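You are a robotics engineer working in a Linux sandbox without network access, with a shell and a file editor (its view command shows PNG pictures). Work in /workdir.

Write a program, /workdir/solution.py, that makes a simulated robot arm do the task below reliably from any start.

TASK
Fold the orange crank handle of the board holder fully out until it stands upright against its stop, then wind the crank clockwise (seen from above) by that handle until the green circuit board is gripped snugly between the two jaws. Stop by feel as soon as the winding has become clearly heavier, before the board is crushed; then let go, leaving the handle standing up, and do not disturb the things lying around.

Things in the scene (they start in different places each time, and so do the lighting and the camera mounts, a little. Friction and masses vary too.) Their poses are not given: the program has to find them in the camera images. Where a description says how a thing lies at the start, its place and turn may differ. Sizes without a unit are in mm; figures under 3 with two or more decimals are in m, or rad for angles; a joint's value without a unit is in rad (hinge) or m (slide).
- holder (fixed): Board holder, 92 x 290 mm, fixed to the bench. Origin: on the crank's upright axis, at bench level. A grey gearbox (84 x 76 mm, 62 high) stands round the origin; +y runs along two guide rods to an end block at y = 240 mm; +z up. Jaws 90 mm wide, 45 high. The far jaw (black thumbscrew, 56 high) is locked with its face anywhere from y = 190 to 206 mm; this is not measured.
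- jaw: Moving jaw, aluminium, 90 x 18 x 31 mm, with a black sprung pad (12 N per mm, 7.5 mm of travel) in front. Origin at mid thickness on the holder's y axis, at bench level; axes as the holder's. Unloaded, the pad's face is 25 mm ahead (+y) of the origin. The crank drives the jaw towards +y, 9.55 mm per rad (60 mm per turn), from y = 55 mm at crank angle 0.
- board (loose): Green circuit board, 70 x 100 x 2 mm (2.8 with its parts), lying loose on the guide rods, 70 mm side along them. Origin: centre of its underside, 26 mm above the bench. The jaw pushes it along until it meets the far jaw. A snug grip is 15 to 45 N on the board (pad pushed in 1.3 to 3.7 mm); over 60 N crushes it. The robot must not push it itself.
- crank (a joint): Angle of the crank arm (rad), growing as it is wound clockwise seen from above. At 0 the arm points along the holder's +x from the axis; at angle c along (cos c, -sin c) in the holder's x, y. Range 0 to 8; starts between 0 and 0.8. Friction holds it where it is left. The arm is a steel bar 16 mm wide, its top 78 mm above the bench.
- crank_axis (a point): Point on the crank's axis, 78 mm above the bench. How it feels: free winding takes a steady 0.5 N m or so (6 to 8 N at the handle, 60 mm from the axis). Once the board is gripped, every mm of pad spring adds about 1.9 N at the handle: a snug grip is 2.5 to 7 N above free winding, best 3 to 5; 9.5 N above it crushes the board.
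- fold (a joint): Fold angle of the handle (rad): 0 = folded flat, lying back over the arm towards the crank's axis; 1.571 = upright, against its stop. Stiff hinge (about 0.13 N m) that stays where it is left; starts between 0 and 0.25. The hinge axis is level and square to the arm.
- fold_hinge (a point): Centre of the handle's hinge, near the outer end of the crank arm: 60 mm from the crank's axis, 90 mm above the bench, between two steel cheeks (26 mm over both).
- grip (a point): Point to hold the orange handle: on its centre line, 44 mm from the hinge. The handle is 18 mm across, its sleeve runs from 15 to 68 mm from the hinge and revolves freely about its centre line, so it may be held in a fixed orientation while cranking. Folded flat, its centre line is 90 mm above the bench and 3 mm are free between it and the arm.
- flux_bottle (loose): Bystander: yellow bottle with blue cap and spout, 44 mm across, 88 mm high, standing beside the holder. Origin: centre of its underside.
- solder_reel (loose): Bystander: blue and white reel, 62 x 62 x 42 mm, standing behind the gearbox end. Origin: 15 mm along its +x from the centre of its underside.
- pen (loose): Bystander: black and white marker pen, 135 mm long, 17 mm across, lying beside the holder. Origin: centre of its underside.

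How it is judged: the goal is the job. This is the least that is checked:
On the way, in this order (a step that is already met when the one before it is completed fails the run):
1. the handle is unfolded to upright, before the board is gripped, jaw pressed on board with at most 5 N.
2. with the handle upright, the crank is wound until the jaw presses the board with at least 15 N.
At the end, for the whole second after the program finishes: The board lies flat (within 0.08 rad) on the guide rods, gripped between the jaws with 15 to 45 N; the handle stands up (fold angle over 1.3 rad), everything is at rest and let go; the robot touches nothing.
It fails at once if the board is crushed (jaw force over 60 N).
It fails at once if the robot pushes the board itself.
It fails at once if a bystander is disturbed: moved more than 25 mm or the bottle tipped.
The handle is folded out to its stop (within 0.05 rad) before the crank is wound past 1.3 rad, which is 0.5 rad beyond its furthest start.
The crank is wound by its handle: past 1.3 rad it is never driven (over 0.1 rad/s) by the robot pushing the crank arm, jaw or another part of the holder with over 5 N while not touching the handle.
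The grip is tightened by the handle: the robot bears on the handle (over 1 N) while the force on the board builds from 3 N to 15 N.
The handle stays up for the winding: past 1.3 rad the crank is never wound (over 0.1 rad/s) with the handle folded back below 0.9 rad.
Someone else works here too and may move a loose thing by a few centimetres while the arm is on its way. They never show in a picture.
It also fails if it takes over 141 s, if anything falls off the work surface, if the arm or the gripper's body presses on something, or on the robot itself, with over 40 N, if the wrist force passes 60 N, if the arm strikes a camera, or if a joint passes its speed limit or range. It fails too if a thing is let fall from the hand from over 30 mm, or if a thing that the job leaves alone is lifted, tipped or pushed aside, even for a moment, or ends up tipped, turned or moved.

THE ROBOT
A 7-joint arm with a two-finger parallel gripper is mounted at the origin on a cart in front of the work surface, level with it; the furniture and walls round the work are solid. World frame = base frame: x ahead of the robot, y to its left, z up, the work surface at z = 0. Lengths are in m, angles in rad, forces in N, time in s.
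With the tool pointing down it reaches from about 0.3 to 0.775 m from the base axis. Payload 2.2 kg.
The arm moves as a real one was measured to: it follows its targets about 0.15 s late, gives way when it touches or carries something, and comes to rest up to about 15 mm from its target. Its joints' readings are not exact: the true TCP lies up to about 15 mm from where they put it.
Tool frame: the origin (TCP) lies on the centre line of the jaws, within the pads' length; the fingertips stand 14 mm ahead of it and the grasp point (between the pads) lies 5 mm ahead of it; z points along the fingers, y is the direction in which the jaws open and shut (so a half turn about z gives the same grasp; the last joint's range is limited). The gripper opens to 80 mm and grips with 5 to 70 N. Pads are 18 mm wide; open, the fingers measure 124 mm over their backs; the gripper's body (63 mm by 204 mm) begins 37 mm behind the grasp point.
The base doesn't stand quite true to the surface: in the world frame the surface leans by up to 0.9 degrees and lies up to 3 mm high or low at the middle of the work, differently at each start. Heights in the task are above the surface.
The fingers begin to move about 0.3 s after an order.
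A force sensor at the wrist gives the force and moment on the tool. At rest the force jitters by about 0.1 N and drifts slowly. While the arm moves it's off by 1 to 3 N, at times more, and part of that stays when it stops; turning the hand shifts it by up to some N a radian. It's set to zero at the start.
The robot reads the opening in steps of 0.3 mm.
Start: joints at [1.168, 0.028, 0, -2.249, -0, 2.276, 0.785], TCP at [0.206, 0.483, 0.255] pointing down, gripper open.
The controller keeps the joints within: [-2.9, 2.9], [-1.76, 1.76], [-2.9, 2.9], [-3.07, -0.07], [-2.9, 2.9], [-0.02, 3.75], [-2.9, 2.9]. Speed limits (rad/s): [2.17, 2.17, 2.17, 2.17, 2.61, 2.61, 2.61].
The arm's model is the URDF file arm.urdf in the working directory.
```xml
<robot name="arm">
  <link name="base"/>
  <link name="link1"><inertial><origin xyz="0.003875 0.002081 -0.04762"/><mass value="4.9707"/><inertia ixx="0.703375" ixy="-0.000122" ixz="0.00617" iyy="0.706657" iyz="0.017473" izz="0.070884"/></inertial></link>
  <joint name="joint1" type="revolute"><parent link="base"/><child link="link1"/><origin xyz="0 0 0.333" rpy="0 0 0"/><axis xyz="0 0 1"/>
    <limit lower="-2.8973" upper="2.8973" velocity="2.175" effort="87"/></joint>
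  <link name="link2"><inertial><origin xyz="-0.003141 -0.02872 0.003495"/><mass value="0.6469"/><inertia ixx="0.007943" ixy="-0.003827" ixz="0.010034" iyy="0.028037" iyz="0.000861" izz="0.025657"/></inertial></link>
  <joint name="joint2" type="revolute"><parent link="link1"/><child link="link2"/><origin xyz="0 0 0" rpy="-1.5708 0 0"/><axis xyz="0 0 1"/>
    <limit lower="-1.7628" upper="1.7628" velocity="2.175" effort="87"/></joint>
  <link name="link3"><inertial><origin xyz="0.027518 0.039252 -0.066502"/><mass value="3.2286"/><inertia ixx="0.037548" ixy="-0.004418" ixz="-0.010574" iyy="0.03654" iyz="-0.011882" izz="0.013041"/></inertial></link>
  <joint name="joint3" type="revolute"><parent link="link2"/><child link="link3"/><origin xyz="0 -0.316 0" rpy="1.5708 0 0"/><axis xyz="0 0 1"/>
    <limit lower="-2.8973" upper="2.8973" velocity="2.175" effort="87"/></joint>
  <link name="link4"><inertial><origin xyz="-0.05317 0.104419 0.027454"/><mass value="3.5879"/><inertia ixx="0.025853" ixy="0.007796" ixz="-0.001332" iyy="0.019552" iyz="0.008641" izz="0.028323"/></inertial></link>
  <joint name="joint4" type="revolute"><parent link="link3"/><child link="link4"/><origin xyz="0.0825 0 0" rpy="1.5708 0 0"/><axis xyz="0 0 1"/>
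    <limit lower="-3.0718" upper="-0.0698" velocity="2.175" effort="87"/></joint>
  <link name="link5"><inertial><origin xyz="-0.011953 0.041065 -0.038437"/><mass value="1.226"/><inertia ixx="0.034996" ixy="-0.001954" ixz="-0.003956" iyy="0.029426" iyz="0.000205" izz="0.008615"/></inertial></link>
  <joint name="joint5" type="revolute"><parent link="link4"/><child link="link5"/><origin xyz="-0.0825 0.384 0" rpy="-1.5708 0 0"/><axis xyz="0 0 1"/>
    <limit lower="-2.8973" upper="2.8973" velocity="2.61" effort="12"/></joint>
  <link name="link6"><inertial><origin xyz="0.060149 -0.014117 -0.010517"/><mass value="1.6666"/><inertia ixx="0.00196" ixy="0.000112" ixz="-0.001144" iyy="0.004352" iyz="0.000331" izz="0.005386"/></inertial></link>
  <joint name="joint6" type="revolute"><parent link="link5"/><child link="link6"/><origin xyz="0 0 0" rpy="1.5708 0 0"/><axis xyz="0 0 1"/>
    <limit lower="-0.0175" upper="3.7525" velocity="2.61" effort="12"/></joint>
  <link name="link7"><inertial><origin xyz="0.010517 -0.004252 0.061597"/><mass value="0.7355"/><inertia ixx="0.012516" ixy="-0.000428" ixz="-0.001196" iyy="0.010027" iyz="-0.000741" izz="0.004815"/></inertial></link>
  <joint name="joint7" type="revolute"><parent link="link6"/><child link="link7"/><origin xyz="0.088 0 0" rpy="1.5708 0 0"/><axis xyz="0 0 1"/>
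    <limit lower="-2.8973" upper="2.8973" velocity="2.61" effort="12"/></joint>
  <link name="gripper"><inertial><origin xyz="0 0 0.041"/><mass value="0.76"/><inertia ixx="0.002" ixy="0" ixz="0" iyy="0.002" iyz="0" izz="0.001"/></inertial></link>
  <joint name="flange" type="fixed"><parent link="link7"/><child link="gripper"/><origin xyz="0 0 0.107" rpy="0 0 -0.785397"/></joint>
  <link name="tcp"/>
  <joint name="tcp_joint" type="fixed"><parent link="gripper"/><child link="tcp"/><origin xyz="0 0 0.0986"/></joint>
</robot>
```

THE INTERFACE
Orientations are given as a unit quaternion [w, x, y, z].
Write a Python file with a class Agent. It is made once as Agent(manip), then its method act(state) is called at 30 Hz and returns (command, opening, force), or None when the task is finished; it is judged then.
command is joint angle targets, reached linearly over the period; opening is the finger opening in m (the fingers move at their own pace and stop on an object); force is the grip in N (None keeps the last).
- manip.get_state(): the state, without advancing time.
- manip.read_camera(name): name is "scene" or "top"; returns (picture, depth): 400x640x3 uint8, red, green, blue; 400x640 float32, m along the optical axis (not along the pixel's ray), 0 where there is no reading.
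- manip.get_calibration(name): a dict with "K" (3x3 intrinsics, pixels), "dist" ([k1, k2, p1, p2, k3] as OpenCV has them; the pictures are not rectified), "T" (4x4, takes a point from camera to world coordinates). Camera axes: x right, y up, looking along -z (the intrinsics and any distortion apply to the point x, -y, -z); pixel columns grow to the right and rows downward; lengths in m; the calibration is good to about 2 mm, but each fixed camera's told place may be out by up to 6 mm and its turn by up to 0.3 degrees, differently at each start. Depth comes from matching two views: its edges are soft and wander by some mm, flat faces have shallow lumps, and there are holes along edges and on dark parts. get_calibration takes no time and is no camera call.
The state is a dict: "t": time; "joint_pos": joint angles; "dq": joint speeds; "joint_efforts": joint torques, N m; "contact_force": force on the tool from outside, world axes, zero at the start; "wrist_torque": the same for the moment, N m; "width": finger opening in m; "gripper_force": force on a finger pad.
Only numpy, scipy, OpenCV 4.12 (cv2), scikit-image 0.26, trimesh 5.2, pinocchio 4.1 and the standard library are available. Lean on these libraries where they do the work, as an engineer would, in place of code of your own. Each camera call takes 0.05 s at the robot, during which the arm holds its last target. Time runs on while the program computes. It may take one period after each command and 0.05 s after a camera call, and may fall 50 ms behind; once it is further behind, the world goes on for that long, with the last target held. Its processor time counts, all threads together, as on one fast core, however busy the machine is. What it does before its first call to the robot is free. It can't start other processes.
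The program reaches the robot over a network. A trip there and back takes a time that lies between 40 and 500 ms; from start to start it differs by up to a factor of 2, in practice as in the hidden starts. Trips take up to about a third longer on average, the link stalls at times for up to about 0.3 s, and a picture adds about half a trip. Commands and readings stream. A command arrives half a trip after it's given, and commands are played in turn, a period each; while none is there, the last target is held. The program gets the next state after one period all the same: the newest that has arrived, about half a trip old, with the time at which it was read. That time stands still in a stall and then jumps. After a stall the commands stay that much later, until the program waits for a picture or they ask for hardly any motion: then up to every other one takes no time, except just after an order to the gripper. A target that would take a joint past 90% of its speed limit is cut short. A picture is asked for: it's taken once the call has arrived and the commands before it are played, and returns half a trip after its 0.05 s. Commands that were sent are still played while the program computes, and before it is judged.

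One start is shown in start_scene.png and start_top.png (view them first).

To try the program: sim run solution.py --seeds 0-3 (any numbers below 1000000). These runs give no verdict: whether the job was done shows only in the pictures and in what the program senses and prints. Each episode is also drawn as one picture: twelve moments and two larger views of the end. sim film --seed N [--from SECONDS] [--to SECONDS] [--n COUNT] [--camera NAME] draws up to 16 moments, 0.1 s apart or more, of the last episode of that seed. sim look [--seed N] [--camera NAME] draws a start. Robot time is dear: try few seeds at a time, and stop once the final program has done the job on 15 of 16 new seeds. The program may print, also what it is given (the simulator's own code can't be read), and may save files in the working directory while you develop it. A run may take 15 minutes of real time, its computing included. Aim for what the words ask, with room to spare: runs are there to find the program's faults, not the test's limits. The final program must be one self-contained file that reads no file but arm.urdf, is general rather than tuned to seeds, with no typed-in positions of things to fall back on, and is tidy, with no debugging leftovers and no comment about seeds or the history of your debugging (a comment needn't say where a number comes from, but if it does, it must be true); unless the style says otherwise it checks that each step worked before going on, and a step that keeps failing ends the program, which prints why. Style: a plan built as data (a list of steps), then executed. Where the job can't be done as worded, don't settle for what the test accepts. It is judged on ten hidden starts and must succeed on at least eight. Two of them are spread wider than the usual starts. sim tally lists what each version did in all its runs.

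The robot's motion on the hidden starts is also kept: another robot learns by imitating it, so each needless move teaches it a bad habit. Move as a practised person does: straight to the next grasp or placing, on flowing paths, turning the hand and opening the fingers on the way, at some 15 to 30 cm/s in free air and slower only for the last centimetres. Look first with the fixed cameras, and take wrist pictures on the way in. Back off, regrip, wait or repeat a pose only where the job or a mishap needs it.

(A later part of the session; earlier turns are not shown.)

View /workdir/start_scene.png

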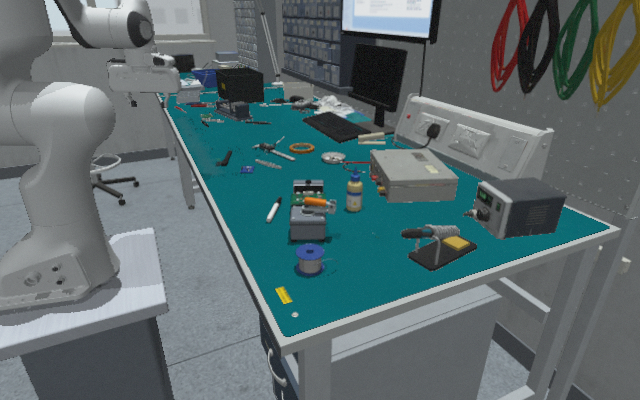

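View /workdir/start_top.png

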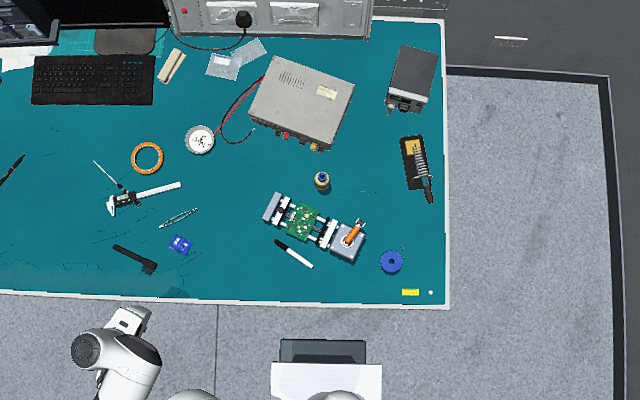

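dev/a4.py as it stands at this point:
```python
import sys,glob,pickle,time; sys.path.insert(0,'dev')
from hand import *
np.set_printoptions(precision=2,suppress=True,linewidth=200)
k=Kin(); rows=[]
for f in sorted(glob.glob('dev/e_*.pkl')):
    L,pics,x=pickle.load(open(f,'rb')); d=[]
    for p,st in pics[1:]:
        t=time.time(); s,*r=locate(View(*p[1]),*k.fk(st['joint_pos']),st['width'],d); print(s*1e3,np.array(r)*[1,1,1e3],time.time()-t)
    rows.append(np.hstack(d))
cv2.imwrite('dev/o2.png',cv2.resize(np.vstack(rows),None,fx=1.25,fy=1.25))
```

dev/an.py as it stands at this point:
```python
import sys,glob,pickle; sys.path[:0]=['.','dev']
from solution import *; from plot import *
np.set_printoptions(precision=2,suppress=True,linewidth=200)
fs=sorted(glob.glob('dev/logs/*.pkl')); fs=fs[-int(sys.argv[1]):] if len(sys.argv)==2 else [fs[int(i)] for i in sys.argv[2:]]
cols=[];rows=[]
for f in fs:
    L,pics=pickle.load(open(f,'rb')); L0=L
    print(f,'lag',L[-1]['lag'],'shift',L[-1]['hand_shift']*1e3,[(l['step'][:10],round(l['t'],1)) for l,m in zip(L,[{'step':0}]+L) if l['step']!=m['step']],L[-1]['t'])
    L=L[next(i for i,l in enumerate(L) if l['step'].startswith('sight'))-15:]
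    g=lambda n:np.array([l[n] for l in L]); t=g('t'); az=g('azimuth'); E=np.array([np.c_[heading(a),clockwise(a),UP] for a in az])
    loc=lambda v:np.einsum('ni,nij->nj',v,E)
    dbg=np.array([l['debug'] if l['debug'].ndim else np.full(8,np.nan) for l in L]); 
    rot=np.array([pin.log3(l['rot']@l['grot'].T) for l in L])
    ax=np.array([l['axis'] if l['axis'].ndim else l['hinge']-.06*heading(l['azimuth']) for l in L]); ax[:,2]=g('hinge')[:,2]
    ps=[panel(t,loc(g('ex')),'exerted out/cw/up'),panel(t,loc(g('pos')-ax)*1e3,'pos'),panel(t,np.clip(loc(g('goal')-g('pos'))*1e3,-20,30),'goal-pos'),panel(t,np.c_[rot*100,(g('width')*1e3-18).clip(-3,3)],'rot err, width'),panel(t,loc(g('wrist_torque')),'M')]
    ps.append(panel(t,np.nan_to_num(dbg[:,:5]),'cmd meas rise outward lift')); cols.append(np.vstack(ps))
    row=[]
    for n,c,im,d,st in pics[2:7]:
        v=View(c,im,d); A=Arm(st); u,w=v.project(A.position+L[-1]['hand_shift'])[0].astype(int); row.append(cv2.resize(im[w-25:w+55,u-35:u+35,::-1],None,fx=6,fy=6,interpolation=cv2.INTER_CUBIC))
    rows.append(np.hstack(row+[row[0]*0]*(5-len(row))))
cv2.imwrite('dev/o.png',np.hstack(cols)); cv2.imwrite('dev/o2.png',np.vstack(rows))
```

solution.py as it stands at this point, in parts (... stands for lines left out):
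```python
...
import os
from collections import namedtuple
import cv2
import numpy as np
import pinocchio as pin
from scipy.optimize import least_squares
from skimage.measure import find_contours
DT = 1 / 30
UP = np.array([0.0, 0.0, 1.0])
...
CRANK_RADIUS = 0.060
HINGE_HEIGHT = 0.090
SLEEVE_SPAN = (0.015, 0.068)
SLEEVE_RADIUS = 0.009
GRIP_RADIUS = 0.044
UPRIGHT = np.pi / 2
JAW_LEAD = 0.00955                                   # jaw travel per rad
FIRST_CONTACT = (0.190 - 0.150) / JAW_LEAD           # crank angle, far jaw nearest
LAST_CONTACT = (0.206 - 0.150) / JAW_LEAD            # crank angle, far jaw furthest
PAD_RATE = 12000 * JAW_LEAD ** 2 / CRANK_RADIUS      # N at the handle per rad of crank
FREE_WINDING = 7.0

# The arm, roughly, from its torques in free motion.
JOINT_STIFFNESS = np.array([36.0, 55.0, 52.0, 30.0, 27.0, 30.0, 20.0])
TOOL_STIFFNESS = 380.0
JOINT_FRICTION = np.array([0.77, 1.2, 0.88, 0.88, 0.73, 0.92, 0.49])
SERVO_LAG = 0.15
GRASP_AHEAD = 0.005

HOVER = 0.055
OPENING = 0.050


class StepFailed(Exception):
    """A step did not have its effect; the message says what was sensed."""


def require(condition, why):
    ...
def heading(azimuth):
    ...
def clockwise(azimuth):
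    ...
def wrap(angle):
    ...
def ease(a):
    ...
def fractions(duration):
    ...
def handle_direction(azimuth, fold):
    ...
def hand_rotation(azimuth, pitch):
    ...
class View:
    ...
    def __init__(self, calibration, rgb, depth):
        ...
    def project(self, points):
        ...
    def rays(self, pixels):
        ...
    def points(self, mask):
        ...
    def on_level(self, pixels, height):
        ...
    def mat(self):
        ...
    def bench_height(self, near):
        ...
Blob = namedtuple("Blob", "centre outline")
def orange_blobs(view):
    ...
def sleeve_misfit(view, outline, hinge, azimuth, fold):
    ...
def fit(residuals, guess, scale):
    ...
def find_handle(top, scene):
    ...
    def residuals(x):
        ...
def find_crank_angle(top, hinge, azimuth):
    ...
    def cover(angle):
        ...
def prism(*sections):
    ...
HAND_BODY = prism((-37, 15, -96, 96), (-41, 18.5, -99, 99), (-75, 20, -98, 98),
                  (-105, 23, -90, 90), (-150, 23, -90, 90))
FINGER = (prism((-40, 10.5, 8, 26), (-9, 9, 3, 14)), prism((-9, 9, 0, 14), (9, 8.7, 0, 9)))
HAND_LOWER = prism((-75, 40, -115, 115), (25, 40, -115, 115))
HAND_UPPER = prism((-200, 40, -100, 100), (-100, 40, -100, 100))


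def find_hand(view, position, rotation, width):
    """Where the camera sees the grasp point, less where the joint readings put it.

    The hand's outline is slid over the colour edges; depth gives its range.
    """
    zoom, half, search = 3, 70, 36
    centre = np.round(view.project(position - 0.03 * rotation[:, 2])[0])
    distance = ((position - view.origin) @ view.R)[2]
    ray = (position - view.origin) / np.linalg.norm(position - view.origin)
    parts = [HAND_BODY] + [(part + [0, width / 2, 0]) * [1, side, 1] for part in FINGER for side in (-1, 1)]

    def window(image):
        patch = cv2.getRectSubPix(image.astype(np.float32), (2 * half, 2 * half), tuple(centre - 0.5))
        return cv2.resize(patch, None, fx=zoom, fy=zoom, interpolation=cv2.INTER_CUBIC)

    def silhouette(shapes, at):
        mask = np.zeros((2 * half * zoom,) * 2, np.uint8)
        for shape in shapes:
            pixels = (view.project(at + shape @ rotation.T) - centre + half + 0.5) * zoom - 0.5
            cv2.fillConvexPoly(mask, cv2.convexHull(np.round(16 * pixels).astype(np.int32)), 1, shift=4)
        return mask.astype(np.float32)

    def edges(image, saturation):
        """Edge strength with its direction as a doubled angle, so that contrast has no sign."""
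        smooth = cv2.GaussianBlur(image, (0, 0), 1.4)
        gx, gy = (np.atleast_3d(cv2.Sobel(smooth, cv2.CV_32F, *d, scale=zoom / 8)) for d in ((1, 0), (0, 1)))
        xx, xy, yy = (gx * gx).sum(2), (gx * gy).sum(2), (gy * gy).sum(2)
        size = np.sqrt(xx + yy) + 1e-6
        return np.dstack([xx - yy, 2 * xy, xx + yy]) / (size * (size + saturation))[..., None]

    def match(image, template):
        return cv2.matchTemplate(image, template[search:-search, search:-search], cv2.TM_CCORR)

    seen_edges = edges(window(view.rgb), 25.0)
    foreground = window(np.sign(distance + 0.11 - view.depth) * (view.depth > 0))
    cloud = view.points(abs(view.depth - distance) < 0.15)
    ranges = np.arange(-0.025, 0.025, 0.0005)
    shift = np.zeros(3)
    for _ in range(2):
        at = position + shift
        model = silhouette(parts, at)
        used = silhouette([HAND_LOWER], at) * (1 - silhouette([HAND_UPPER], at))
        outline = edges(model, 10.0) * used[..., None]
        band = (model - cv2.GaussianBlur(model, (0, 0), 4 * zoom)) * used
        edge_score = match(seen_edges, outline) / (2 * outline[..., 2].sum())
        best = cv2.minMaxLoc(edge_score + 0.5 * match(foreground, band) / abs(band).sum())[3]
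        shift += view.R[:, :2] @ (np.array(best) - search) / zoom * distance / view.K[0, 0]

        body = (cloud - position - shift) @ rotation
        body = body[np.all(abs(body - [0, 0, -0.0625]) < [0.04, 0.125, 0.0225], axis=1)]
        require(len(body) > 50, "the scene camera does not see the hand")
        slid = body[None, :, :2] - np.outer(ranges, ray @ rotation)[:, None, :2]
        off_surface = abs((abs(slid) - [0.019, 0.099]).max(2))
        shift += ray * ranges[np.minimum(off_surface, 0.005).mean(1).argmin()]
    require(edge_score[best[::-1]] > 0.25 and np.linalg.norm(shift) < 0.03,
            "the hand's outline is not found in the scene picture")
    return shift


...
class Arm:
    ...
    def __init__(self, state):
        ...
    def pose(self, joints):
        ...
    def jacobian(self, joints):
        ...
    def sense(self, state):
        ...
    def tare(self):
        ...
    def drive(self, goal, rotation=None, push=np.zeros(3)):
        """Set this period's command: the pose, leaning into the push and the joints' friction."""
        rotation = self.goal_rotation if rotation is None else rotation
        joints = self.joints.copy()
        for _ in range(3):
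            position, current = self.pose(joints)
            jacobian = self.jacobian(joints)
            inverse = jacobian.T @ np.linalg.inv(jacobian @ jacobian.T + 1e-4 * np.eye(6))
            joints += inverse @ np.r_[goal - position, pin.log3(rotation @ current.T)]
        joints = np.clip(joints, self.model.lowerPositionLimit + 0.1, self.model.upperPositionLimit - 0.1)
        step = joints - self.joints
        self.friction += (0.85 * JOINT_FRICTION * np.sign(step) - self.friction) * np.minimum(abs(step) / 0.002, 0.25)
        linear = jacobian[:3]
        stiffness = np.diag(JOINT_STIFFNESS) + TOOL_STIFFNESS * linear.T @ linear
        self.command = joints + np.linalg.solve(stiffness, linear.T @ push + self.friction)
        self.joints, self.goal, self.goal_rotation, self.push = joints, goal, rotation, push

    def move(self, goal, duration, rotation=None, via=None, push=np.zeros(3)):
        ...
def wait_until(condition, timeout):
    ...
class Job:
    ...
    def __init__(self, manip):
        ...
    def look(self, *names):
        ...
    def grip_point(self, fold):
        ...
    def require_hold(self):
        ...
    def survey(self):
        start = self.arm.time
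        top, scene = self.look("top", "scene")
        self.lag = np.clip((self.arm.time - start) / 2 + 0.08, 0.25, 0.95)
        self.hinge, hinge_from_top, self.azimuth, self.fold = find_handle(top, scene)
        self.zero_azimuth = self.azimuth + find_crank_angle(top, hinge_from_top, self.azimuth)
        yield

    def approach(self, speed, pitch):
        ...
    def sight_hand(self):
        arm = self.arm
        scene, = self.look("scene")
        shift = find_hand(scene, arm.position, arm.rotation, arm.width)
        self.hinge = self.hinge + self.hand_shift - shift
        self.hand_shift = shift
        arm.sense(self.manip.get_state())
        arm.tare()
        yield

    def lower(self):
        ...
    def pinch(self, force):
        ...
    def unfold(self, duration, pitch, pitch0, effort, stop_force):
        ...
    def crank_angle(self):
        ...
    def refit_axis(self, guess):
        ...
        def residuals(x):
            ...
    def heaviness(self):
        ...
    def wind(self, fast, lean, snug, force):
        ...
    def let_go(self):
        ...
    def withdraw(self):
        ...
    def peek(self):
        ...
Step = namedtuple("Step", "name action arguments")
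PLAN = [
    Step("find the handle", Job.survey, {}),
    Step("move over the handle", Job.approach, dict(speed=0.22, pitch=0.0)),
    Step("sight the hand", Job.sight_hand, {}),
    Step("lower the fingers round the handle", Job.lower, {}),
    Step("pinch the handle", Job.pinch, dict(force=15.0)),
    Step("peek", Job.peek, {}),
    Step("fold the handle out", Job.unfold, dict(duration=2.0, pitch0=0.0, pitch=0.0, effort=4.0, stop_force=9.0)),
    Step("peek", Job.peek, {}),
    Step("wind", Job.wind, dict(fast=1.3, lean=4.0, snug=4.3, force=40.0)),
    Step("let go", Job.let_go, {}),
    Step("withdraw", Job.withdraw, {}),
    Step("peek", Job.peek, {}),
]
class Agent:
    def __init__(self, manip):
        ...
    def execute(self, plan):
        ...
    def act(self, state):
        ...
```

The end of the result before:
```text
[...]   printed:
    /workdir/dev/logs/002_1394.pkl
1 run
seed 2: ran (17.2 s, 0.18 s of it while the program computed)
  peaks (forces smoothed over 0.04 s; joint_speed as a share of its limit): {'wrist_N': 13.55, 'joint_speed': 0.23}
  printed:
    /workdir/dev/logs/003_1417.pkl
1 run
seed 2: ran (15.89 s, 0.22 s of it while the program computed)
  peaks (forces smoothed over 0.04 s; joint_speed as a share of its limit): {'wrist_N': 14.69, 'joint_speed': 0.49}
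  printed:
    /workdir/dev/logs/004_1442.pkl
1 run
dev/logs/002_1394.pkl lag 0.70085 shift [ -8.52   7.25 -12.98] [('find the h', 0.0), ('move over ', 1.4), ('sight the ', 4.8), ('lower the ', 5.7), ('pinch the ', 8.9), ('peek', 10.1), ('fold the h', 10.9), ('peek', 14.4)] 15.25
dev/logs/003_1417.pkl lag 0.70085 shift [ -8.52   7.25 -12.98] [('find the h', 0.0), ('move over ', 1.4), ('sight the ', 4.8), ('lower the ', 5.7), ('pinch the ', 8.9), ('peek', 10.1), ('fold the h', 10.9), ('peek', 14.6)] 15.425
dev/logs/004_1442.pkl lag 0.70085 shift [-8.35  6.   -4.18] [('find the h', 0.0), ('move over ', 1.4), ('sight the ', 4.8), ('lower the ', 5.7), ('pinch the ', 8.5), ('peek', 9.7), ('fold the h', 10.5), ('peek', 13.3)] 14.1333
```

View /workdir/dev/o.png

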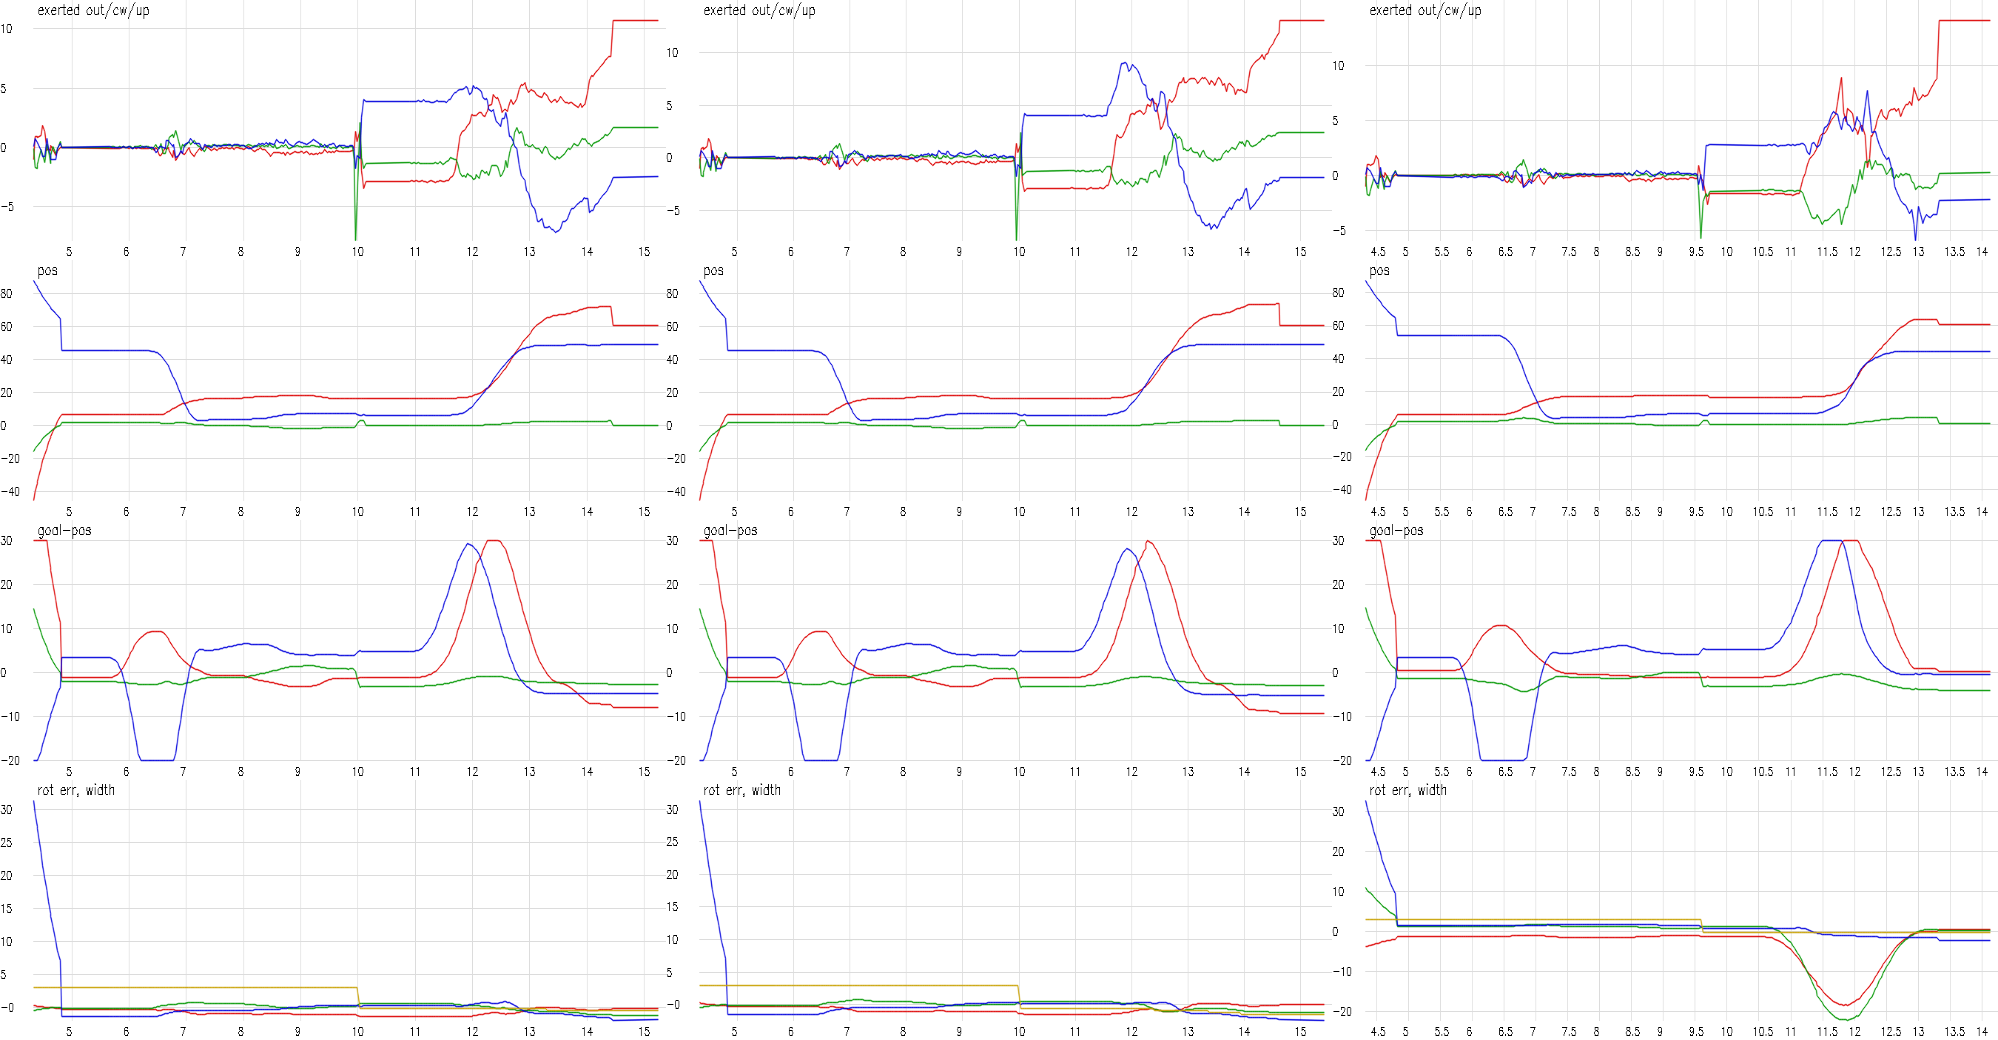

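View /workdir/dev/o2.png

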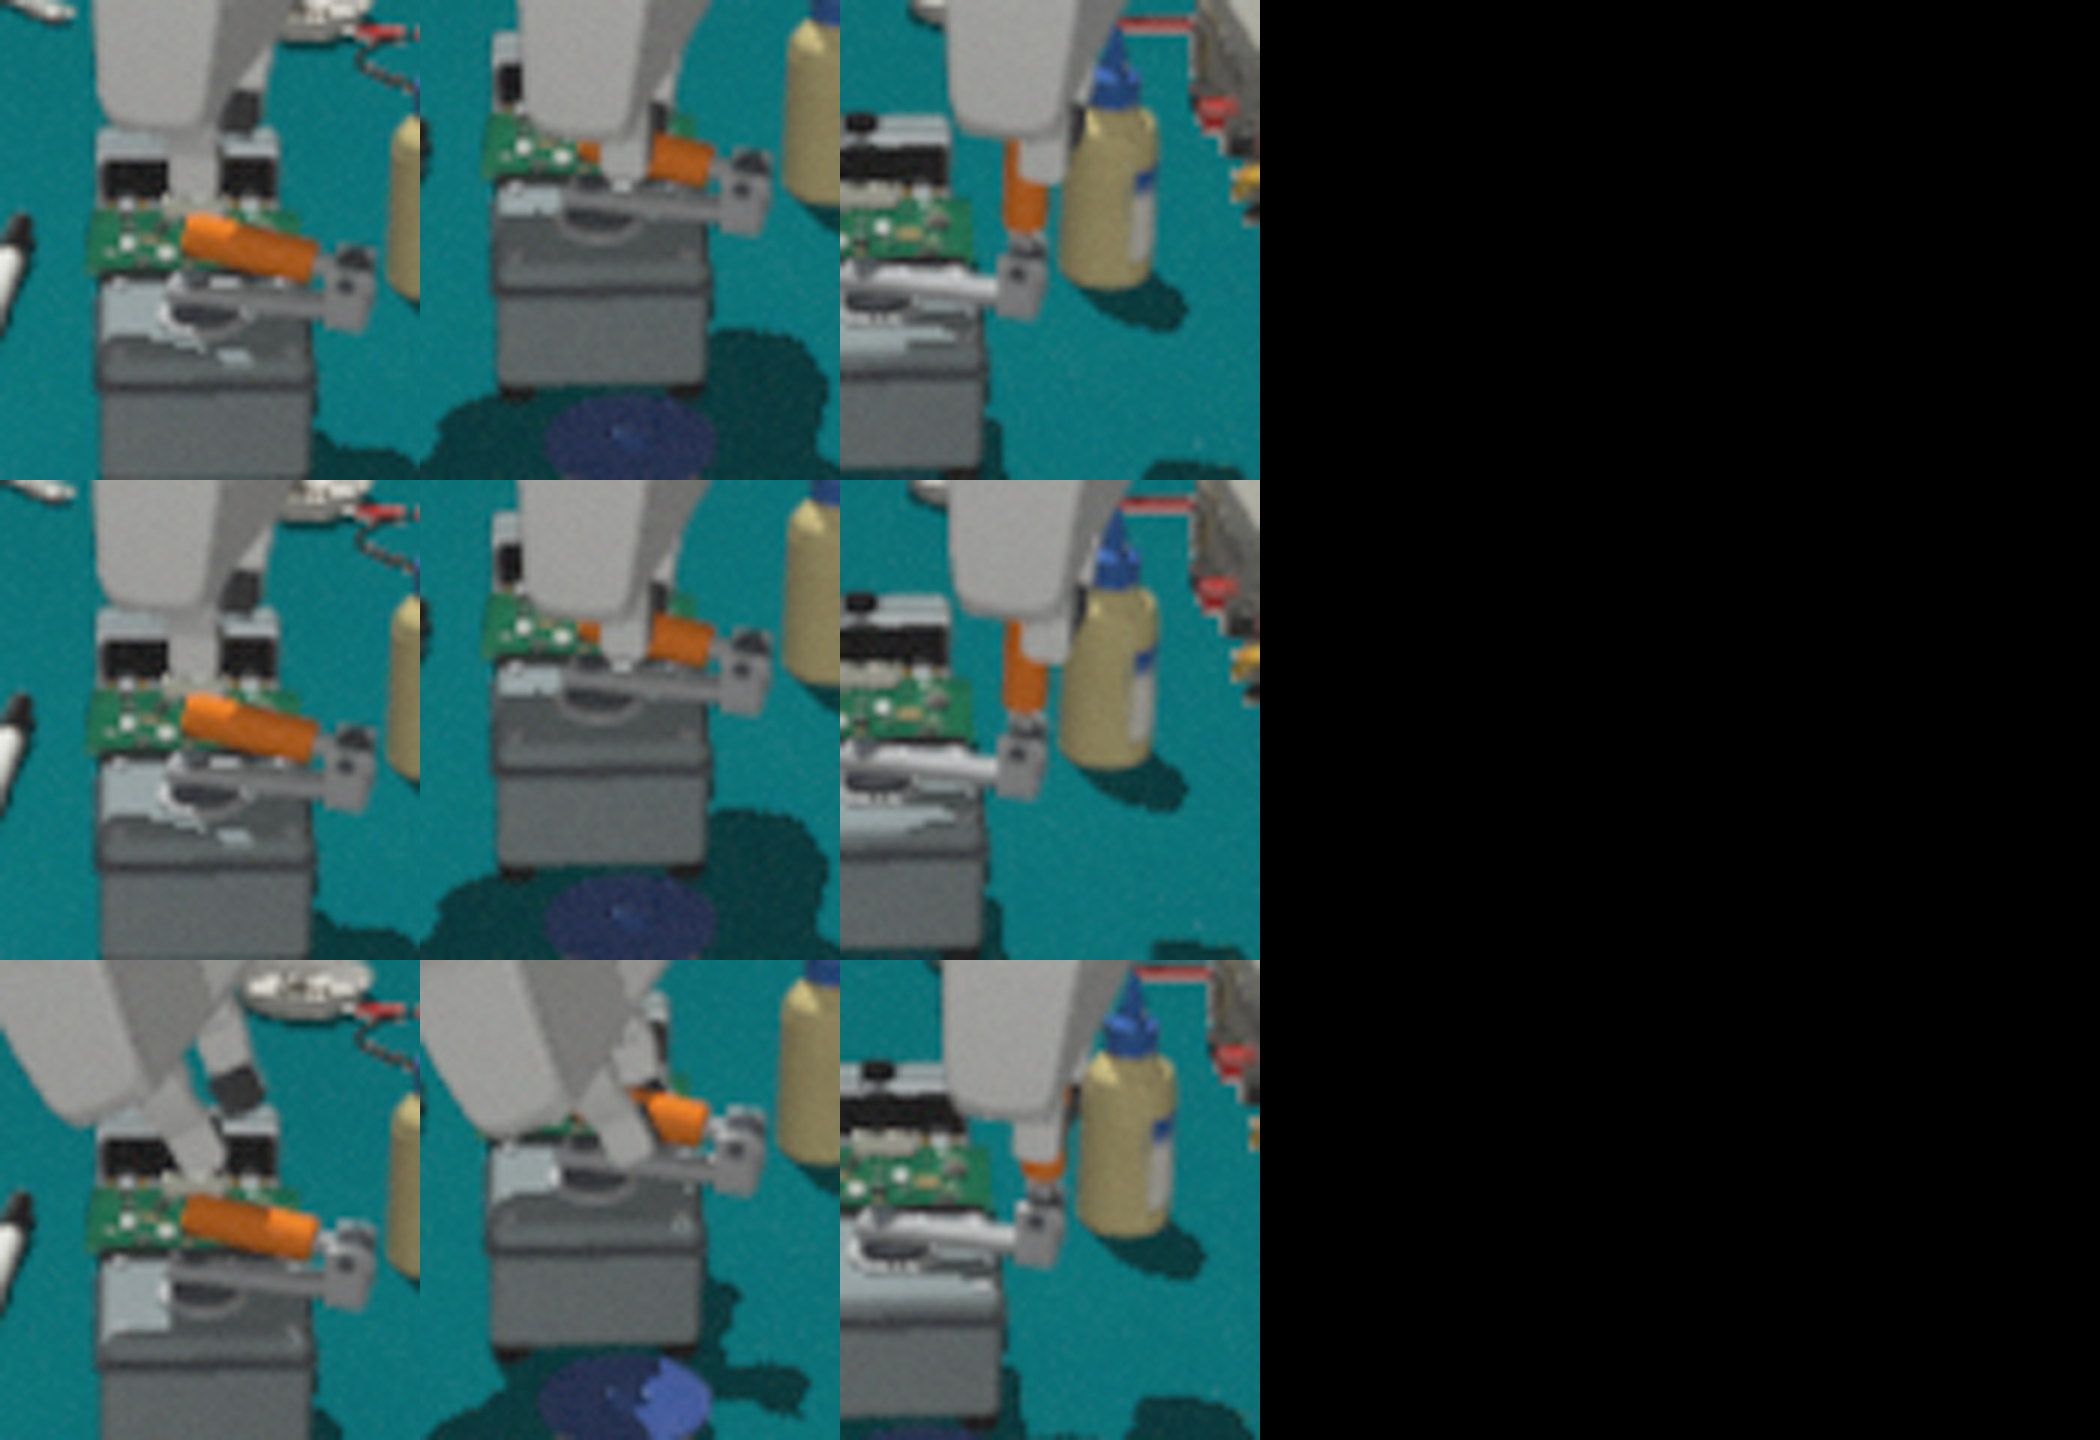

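```bash
cd /workdir; python - <<'E'
s=open('solution.py').read()
s=s.replace('''def find_hand(view, position, rotation, width):''','''def find_hand(view, background, position, rotation, width):''')
s=s.replace('''    The hand's outline is slid over the colour edges; depth gives its range.
''','''    The hand's outline is slid over the picture until it lies on colour edges and
    encloses what is near and differs from the empty background. Depth gives its range.
''')
s=s.replace('''    seen_edges = edges(window(view.rgb), 25.0)
    foreground = window(np.sign(distance + 0.11 - view.depth) * (view.depth > 0))
''','''    picture = window(view.rgb)
    change = np.linalg.norm(picture - window(background.rgb), axis=2)
    changed = np.clip((change - 10) / 25, 0, 1) * (1 - window(view.mat()))
    seen_edges = edges(picture, 25.0) * cv2.dilate(changed, np.ones((zoom, zoom)))[..., None]
    foreground = window(np.sign(distance + 0.11 - view.depth) * (view.depth > 0)) + 2 * changed
''')
s=s.replace("find_hand(scene, arm","find_hand(scene, self.background, arm").replace("        self.hinge, hinge_from_top,","        self.background = scene\n        self.hinge, hinge_from_top,")
open('solution.py','w').write(s)
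E
cat > dev/t3.py <<'E'
import sys,glob,pickle,time; sys.path.insert(0,'.')
src=open('solution.py').read().replace("    require(edge_score[","    DBG.append((picture,model*0+np.roll(outline[...,2],(best[1]-search,best[0]-search),(0,1)),changed,edge_score + 0.5 * match(foreground, band) / abs(band).sum(),edge_score[best[::-1]]))\n    require(edge_score[")
DBG=[]; __file__='solution.py'; exec(src)
np.set_printoptions(precision=1,suppress=True,linewidth=200)
C=[]
if len(sys.argv)==1:
  for f in sorted(glob.glob('dev/e_*.pkl')):
    L,pics,x=pickle.load(open(f,'rb')); C+=[(f,View(*p[1]),View(*pics[0][0][1]),st) for p,st in pics[1::2]]
for f in sorted(glob.glob('dev/logs/*.pkl'))[-int(sys.argv[1]) if len(sys.argv)>1 else 0:]:
    L,pics=pickle.load(open(f,'rb'))
    if len(pics)>2: C.append((f,View(*pics[2][1:4]),View(*pics[1][1:4]),pics[2][4]))
ims=[]
for f,v,b,st in C:
    A=Arm(st); s=find_hand(v,b,A.position,A.rotation,st['width']); p,o,c,sc,e=DBG[-1]; print(f,s*1e3,round(e,2),round(sc.max(),2))
    p=p.clip(0,255).astype(np.uint8)[...,::-1].copy(); p[o>.97*o.max()]=(0,0,255); p[o>.55*o.max()]=(0,0,255)
    h=cv2.resize(cv2.applyColorMap(((sc-sc.max()+.4)/.4*255).clip(0,255).astype(np.uint8),cv2.COLORMAP_TURBO),(100,100)); c=np.dstack([c.clip(0,1)*255]*3).astype(np.uint8)[90:340,90:330].copy(); c[:100,:100]=h
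    ims.append(np.vstack([p[90:340,90:330],c]))
ims+=[ims[0]*0]*(-len(ims)%8); cv2.imwrite('dev/o.png',np.vstack([np.hstack(ims[i:i+8]) for i in range(0,len(ims),8)]))
E
python dev/t3.py
cat > dev/t4.py <<'E'
import sys; sys.path.insert(0,'.')
from solution import *
np.set_printoptions(precision=2,suppress=True,linewidth=200)
for pitch in (.5,.6):
 for x in (.40,.45,.5,.62):
  for y,az in ((0,0),(-.2,.4),(.15,-1.3),(0,-.6)):
    A=Arm(dict(t=0,width=0,joint_pos=np.array([1.168, 0.028, 0, -2.249, -0, 2.276, 0.785]),dq=np.zeros(7),contact_force=np.zeros(3)))
    g=np.array([x,y,.09])+.016*heading(az); list(A.move(g+.09*UP,3,hand_rotation(az,pitch))); list(A.move(g,1))
    p,R=A.pose(A.joints); print(pitch,x,y,az,A.joints,round(np.linalg.norm(p-g)*1e3,1),round(np.linalg.norm(pin.log3(R@A.goal_rotation.T)),3))
E
python dev/t4.py
```

View /workdir/dev/o.png

```text
dev/e_1139.pkl [-5.3  0.1  2.7] 0.44 1.11
dev/e_1139.pkl [-4.2  3.2  1.6] 0.34 0.97
dev/e_1139.pkl [-4.3 -1.8  2.2] 0.52 1.17
dev/e_1141.pkl [-3.4  3.3 -5.1] 0.57 1.22
dev/e_1141.pkl [-2.7  5.  -5.8] 0.37 0.98
dev/e_1141.pkl [-3.1  1.9 -3.8] 0.61 1.27
dev/logs/000_1328.pkl [-2.8  2.5 -5. ] 0.58 1.23
dev/logs/001_1329.pkl [-5.1 -1.6  3.2] 0.42 1.09
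dev/logs/002_1394.pkl [-8.4  7.6 -4.7] 0.38 1.03
dev/logs/003_1417.pkl [-8.4  7.6 -4.7] 0.38 1.03
dev/logs/004_1442.pkl [-7.4  6.1 -4.4] 0.41 1.04
0.5 0.4 0 0 [-0.62  0.34  0.71 -2.87  0.44  3.65  0.36] 8.0 0.035
0.5 0.4 -0.2 0.4 [ 1.44 -0.54 -2.12 -2.69 -0.22  3.19 -0.19] 0.0 0.0
0.5 0.4 0.15 -1.3 [ 0.96  0.23 -0.51 -2.54 -0.69  2.52  2.8 ] 0.0 0.358
0.5 0.4 0 -0.6 [-0.15  0.14  0.05 -2.63 -1.9   2.89  2.8 ] 0.0 0.342
0.5 0.45 0 0 [-0.78  0.37  0.59 -2.41 -2.31  3.04  2.8 ] 0.0 0.012
0.5 0.45 -0.2 0.4 [ 1.65 -0.56 -2.21 -2.56 -0.1   3.16 -0.22] 0.0 0.0
0.5 0.45 0.15 -1.3 [ 1.25  0.42 -0.82 -2.42 -0.36  2.59  2.8 ] 0.0 0.072
0.5 0.45 0 -0.6 [ 0.08  0.24 -0.18 -2.5  -1.75  2.94  2.8 ] 0.0 0.215
0.5 0.5 0 0 [-0.18  0.38  0.25 -2.59  0.32  3.48  0.48] 0.0 0.0
0.5 0.5 -0.2 0.4 [ 1.84 -0.59 -2.31 -2.42 -0.    3.12 -0.23] 0.0 0.0
0.5 0.5 0.15 -1.3 [ 1.05  0.48 -0.67 -2.27 -0.36  2.55  2.8 ] 0.0 0.024
0.5 0.5 0 -0.6 [ 0.35  0.36 -0.45 -2.38 -1.5   3.04  2.8 ] 0.0 0.028
0.5 0.62 0 0 [ 0.06  0.56  0.03 -2.17  0.53  3.24  0.32] 0.0 0.0
0.5 0.62 -0.2 0.4 [ 0.28  0.73 -0.65 -1.9   1.43  2.47 -0.97] 0.0 0.0
0.5 0.62 0.15 -1.3 [ 0.72  0.69 -0.45 -1.84 -0.33  2.4   2.69] 0.0 0.0
0.5 0.62 0 -0.6 [ 0.48  0.6  -0.51 -2.14 -0.46  3.07  1.94] 0.0 0.0
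0.6 0.4 0 0 [-0.66  0.44  0.73 -2.89  0.36  3.65  0.36] 52.7 0.231
0.6 0.4 -0.2 0.4 [ 1.36 -0.64 -2.11 -2.71 -0.31  3.26 -0.21] 0.0 0.0
0.6 0.4 0.15 -1.3 [ 1.19  0.29 -0.69 -2.52 -0.68  2.48  2.8 ] 0.0 0.389
0.6 0.4 0 -0.6 [-0.24  0.14  0.19 -2.65 -2.05  2.78  2.8 ] 0.0 0.521
0.6 0.45 0 0 [-1.17  0.5   0.97 -2.48 -2.42  2.84  2.79] 0.0 0.0
0.6 0.45 -0.2 0.4 [ 1.54 -0.66 -2.16 -2.58 -0.17  3.24 -0.24] 0.0 0.0
0.6 0.45 0.15 -1.3 [ 1.44  0.55 -0.96 -2.41 -0.26  2.57  2.8 ] 0.0 0.039
0.6 0.45 0 -0.6 [-0.18  0.23  0.12 -2.51 -1.95  2.8   2.8 ] 0.0 0.407
0.6 0.5 0 0 [-0.87  0.5   0.72 -2.31 -2.37  2.94  2.8 ] 0.0 0.005
0.6 0.5 -0.2 0.4 [ 1.72 -0.69 -2.22 -2.44 -0.06  3.2  -0.27] 0.0 0.0
0.6 0.5 0.15 -1.3 [ 1.24  0.59 -0.83 -2.26 -0.29  2.53  2.8 ] 0.0 0.012
0.6 0.5 0 -0.6 [ 0.04  0.32 -0.1  -2.37 -1.82  2.86  2.8 ] 0.0 0.304
0.6 0.62 0 0 [-0.07  0.59  0.12 -2.22  0.29  3.42  0.5 ] 0.0 0.0
0.6 0.62 -0.2 0.4 [ 0.38  0.8  -0.79 -1.92  1.67  2.35 -1.12] 0.0 0.0
0.6 0.62 0.15 -1.3 [ 0.74  0.7  -0.45 -1.82 -0.45  2.35  2.8 ] 0.0 0.002
0.6 0.62 0 -0.6 [ 0.55  0.64 -0.63 -2.11 -0.89  3.12  2.39] 0.0 0.0
```

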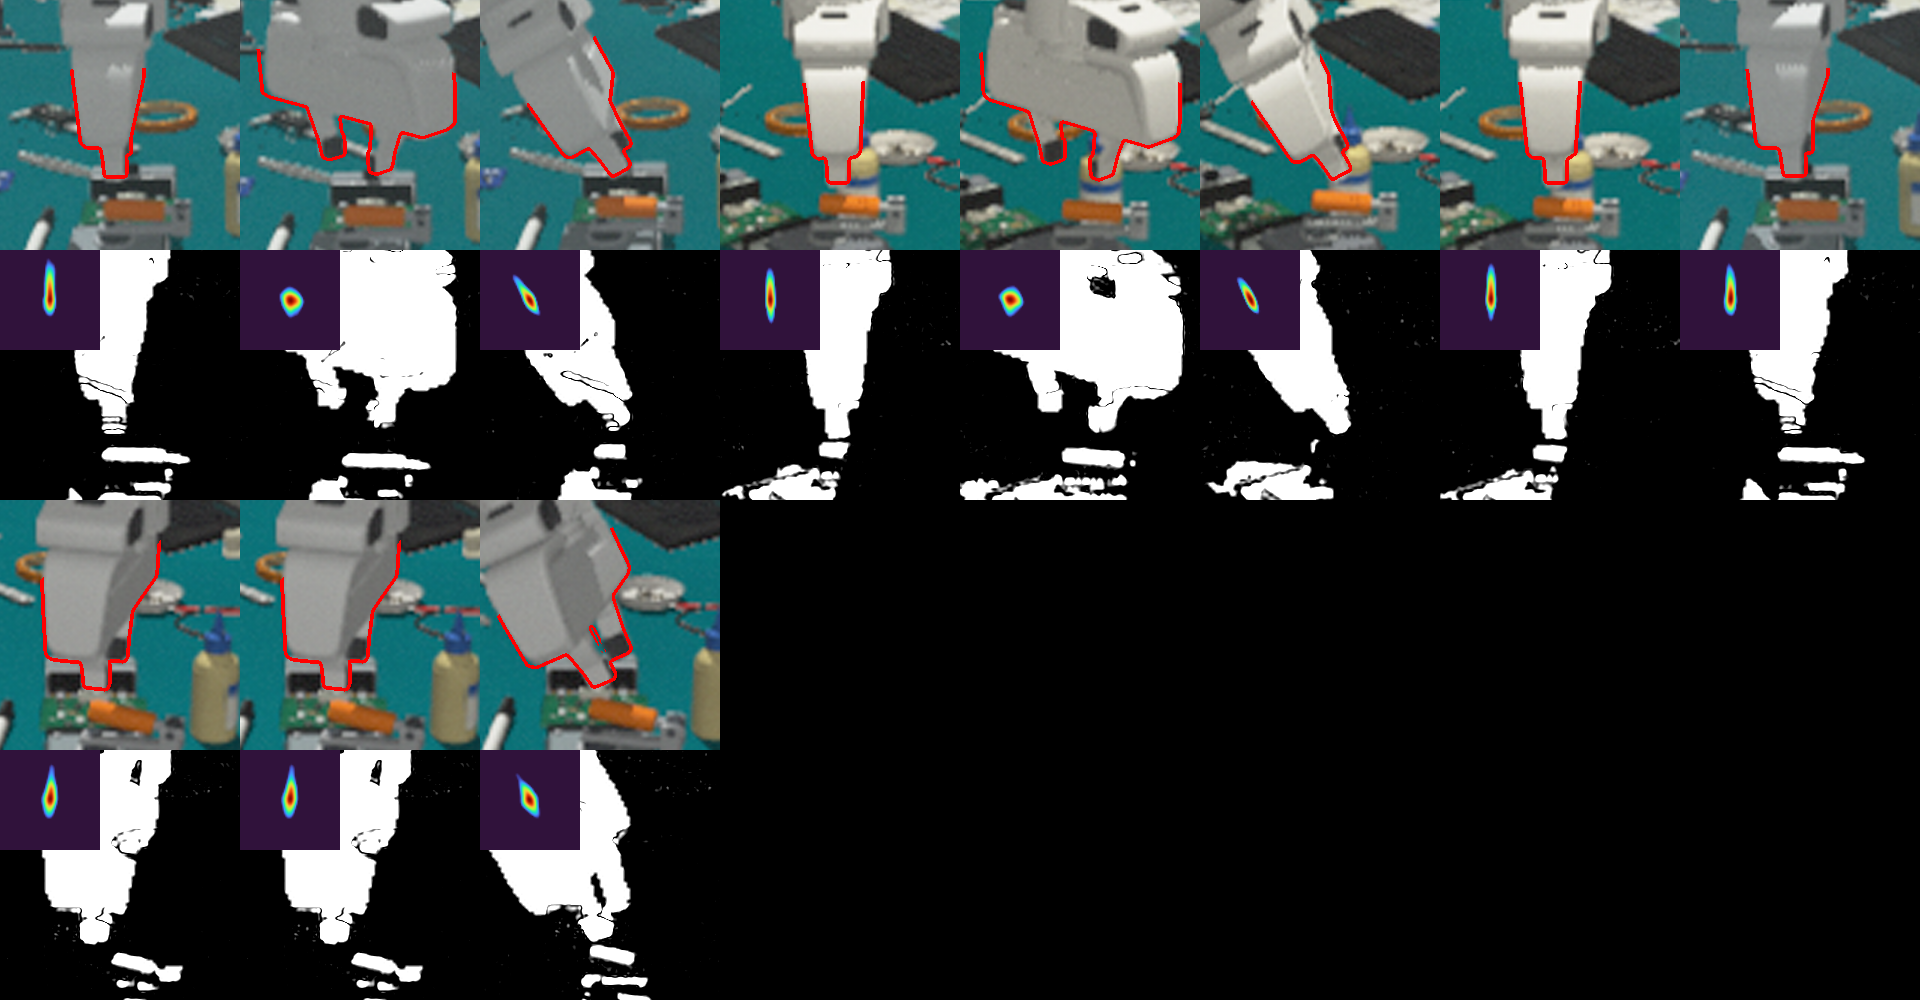

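```bash
cd /workdir; python - <<'E'
s=open('solution.py').read()
s=s.replace('''            joints += inverse @ np.r_[goal - position, pin.log3(rotation @ current.T)]
''','''            joints += inverse @ np.r_[goal - position, pin.log3(rotation @ current.T)]
            spare = np.linalg.svd(jacobian)[2][-1]
            weighted = POSTURE_WEIGHT * spare
            joints += spare * np.clip(0.2 * weighted @ (POSTURE - joints) / (weighted @ spare), -0.008, 0.008)
''')
s=s.replace('''GRASP_AHEAD = 0.005
''','''GRASP_AHEAD = 0.005
# The spare joint keeps the elbow up and the wrist away from its limits.
POSTURE = np.array([0.0, 0.0, 0.0, 0.0, 0.0, 2.5, 0.8])
POSTURE_WEIGHT = np.array([0.0, 0.0, 1.0, 0.0, 1.0, 0.3, 0.3])
''')
s=s.replace("HOVER = 0.055","HOVER = 0.085")
open('solution.py','w').write(s)
E
cat > dev/t4.py <<'E'
import sys; sys.path.insert(0,'.')
from solution import *
np.set_printoptions(precision=2,suppress=True,linewidth=200)
for pitch in (.45,):
 for x in (.42,.47,.54,.62):
  for y,az in ((0,0),(-.2,.4),(-.2,-1.3),(.15,-1.3),(0,-.6),(.15,.4),(.1,-.5)):
    A=Arm(dict(t=0,width=0,joint_pos=np.array([1.168, 0.028, 0, -2.249, -0, 2.276, 0.785]),dq=np.zeros(7),contact_force=np.zeros(3)))
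    g=np.array([x,y,.09])+.016*heading(az); Q=[A.joints for _ in A.move(g+.085*UP,3,hand_rotation(az,pitch))]; Q+=[A.joints for _ in A.move(g,1)]
    p,R=A.pose(A.joints); e=round(np.linalg.norm(p-g)*1e3,1),round(np.linalg.norm(pin.log3(R@A.goal_rotation.T)),3); q=A.joints
    Q2=[A.joints for _ in A.move(g+.044*(UP+heading(az)),1.8,hand_rotation(az,0))]
    print(x,y,az,q,*e,A.joints,abs(np.diff(Q,axis=0)).max().round(3)*30,abs(np.diff(Q2,axis=0)).max().round(3)*30)
E
python dev/t4.py
```

```text
0.42 0 0 [ 0.    0.25 -0.   -2.83 -0.    3.53  0.79] 0.0 0.0 [-0.    0.14  0.   -2.47 -0.    2.61  0.79] 0.96 0.96
0.42 -0.2 0.4 [-0.38  0.25 -0.01 -2.49  1.35  2.82 -1.29] 0.0 0.0 [-0.41  0.2   0.05 -2.38 -0.02  2.58  0.04] 1.38 1.77
0.42 -0.2 -1.3 [-0.2   0.26 -0.3  -2.5  -1.27  2.88  2.8 ] 0.0 0.027 [-0.48  0.2  -0.05 -2.38  0.02  2.58  1.54] 1.92 1.71
0.42 0.15 -1.3 [ 0.94  0.26 -0.53 -2.5  -0.61  2.57  2.8 ] 0.0 0.254 [ 0.28  0.06 -0.07 -2.58  0.01  2.65  2.29] 1.41 0.84
0.42 0 -0.6 [-2.   -0.42  2.06 -2.79 -0.33  3.35  1.87] 0.0 0.0 [-2.11 -0.26  2.08 -2.48  0.44  2.57  1.  ] 2.0100000000000002 0.96
0.42 0.15 0.4 [ 1.01  0.33 -0.47 -2.44  2.1   3.07 -1.11] 0.0 0.0 [ 0.82  0.23 -0.46 -2.38  0.19  2.57  0.6 ] 3.9000000000000004 2.94
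0.42 0.1 -0.5 [ 0.29  0.2  -0.15 -2.57 -1.53  2.9   2.8 ] 0.0 0.126 [ 0.19  0.14 -0.03 -2.48  0.01  2.61  1.43] 1.14 2.25
0.47 0 0 [ 0.    0.31 -0.   -2.68 -0.    3.44  0.79] 0.0 0.0 [-0.    0.26  0.   -2.3  -0.    2.55  0.79] 0.96 0.9299999999999999
0.47 -0.2 0.4 [-0.66  0.34  0.31 -2.39  1.13  2.91 -1.08] 0.0 0.0 [-0.39  0.31  0.06 -2.21 -0.03  2.52  0.08] 1.6199999999999999 1.41
0.47 -0.2 -1.3 [ 0.16  0.38 -0.59 -2.41 -0.86  2.94  2.55] 0.0 0.0 [-0.42  0.3  -0.07 -2.22  0.03  2.52  1.57] 1.74 1.2
0.47 0.15 -1.3 [ 1.1   0.42 -0.71 -2.37 -0.35  2.6   2.8 ] 0.0 0.021 [ 0.29  0.18 -0.1  -2.42  0.03  2.59  2.25] 1.41 0.8999999999999999
0.47 0 -0.6 [ 0.18  0.28 -0.29 -2.47 -1.5   3.01  2.77] 0.0 0.0 [-0.02  0.23 -0.04 -2.33  0.02  2.56  1.31] 1.3499999999999999 2.0700000000000003
0.47 0.15 0.4 [ 0.16  0.35  0.12 -2.6  -0.08  3.4   0.73] 0.0 0.0 [ 0.31  0.31  0.01 -2.21 -0.    2.52  0.71] 0.8099999999999999 0.8999999999999999
0.47 0.1 -0.5 [ 0.65  0.32 -0.52 -2.47 -1.26  3.02  2.69] 0.0 0.0 [ 0.18  0.25 -0.05 -2.3   0.02  2.55  1.41] 1.05 1.6199999999999999
0.54 0 0 [ 0.    0.41 -0.   -2.46 -0.    3.32  0.79] 0.0 0.0 [-0.    0.42  0.   -2.03 -0.    2.45  0.79] 0.9299999999999999 0.8999999999999999
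0.54 -0.2 0.4 [-0.85  0.51  0.52 -2.25  0.57  2.99 -0.59] 0.0 0.0 [-0.35  0.47  0.06 -1.95 -0.04  2.42  0.12] 1.65 0.8999999999999999
0.54 -0.2 -1.3 [ 0.36  0.57 -0.69 -2.25 -0.21  2.92  2.09] 0.0 0.0 [-0.36  0.45 -0.07 -1.98  0.05  2.43  1.62] 1.5299999999999998 0.96
0.54 0.15 -1.3 [ 0.96  0.55 -0.63 -2.15 -0.24  2.54  2.68] 0.0 0.0 [ 0.29  0.34 -0.12 -2.17  0.07  2.5   2.2 ] 1.38 0.8099999999999999
0.54 0 -0.6 [ 0.65  0.48 -0.66 -2.41 -0.41  3.15  1.9 ] 0.0 0.0 [-0.01  0.4  -0.05 -2.07  0.03  2.47  1.31] 1.1099999999999999 0.96
0.54 0.15 0.4 [ 0.08  0.45  0.16 -2.39 -0.06  3.28  0.66] 0.0 0.0 [ 0.27  0.47  0.01 -1.95 -0.01  2.42  0.67] 0.72 0.8999999999999999
0.54 0.1 -0.5 [ 0.85  0.5  -0.67 -2.37 -0.36  3.1   1.94] 0.0 0.0 [ 0.17  0.41 -0.05 -2.04  0.03  2.46  1.38] 0.99 0.99
0.62 0 0 [-0.    0.55  0.   -2.18 -0.    3.18  0.79] 0.0 0.0 [-0.    0.63  0.   -1.68 -0.    2.31  0.79] 0.87 0.8999999999999999
0.62 -0.2 0.4 [-0.86  0.69  0.54 -2.01  0.02  2.92 -0.11] 0.0 0.0 [-0.3   0.68  0.05 -1.59 -0.04  2.27  0.15] 1.47 0.69
0.62 -0.2 -1.3 [ 0.3   0.72 -0.61 -1.95 -0.06  2.77  2.  ] 0.0 0.0 [-0.32  0.64 -0.07 -1.65  0.06  2.29  1.67] 1.38 0.72
0.62 0.15 -1.3 [ 0.81  0.71 -0.56 -1.86 -0.15  2.44  2.56] 0.0 0.0 [ 0.26  0.53 -0.12 -1.85  0.09  2.38  2.17] 1.2899999999999998 0.6
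0.62 0 -0.6 [ 0.57  0.63 -0.55 -2.14  0.04  3.03  1.51] 0.0 0.0 [-0.01  0.6  -0.04 -1.73  0.03  2.33  1.31] 0.96 0.75
0.62 0.15 0.4 [ 0.06  0.59  0.17 -2.11 -0.03  3.13  0.59] 0.0 0.0 [ 0.24  0.68  0.01 -1.59 -0.01  2.27  0.64] 0.69 0.8999999999999999
0.62 0.1 -0.5 [ 0.75  0.65 -0.57 -2.11  0.02  2.99  1.59] 0.0 0.0 [ 0.15  0.62 -0.05 -1.7   0.04  2.31  1.37] 0.84 0.75
```

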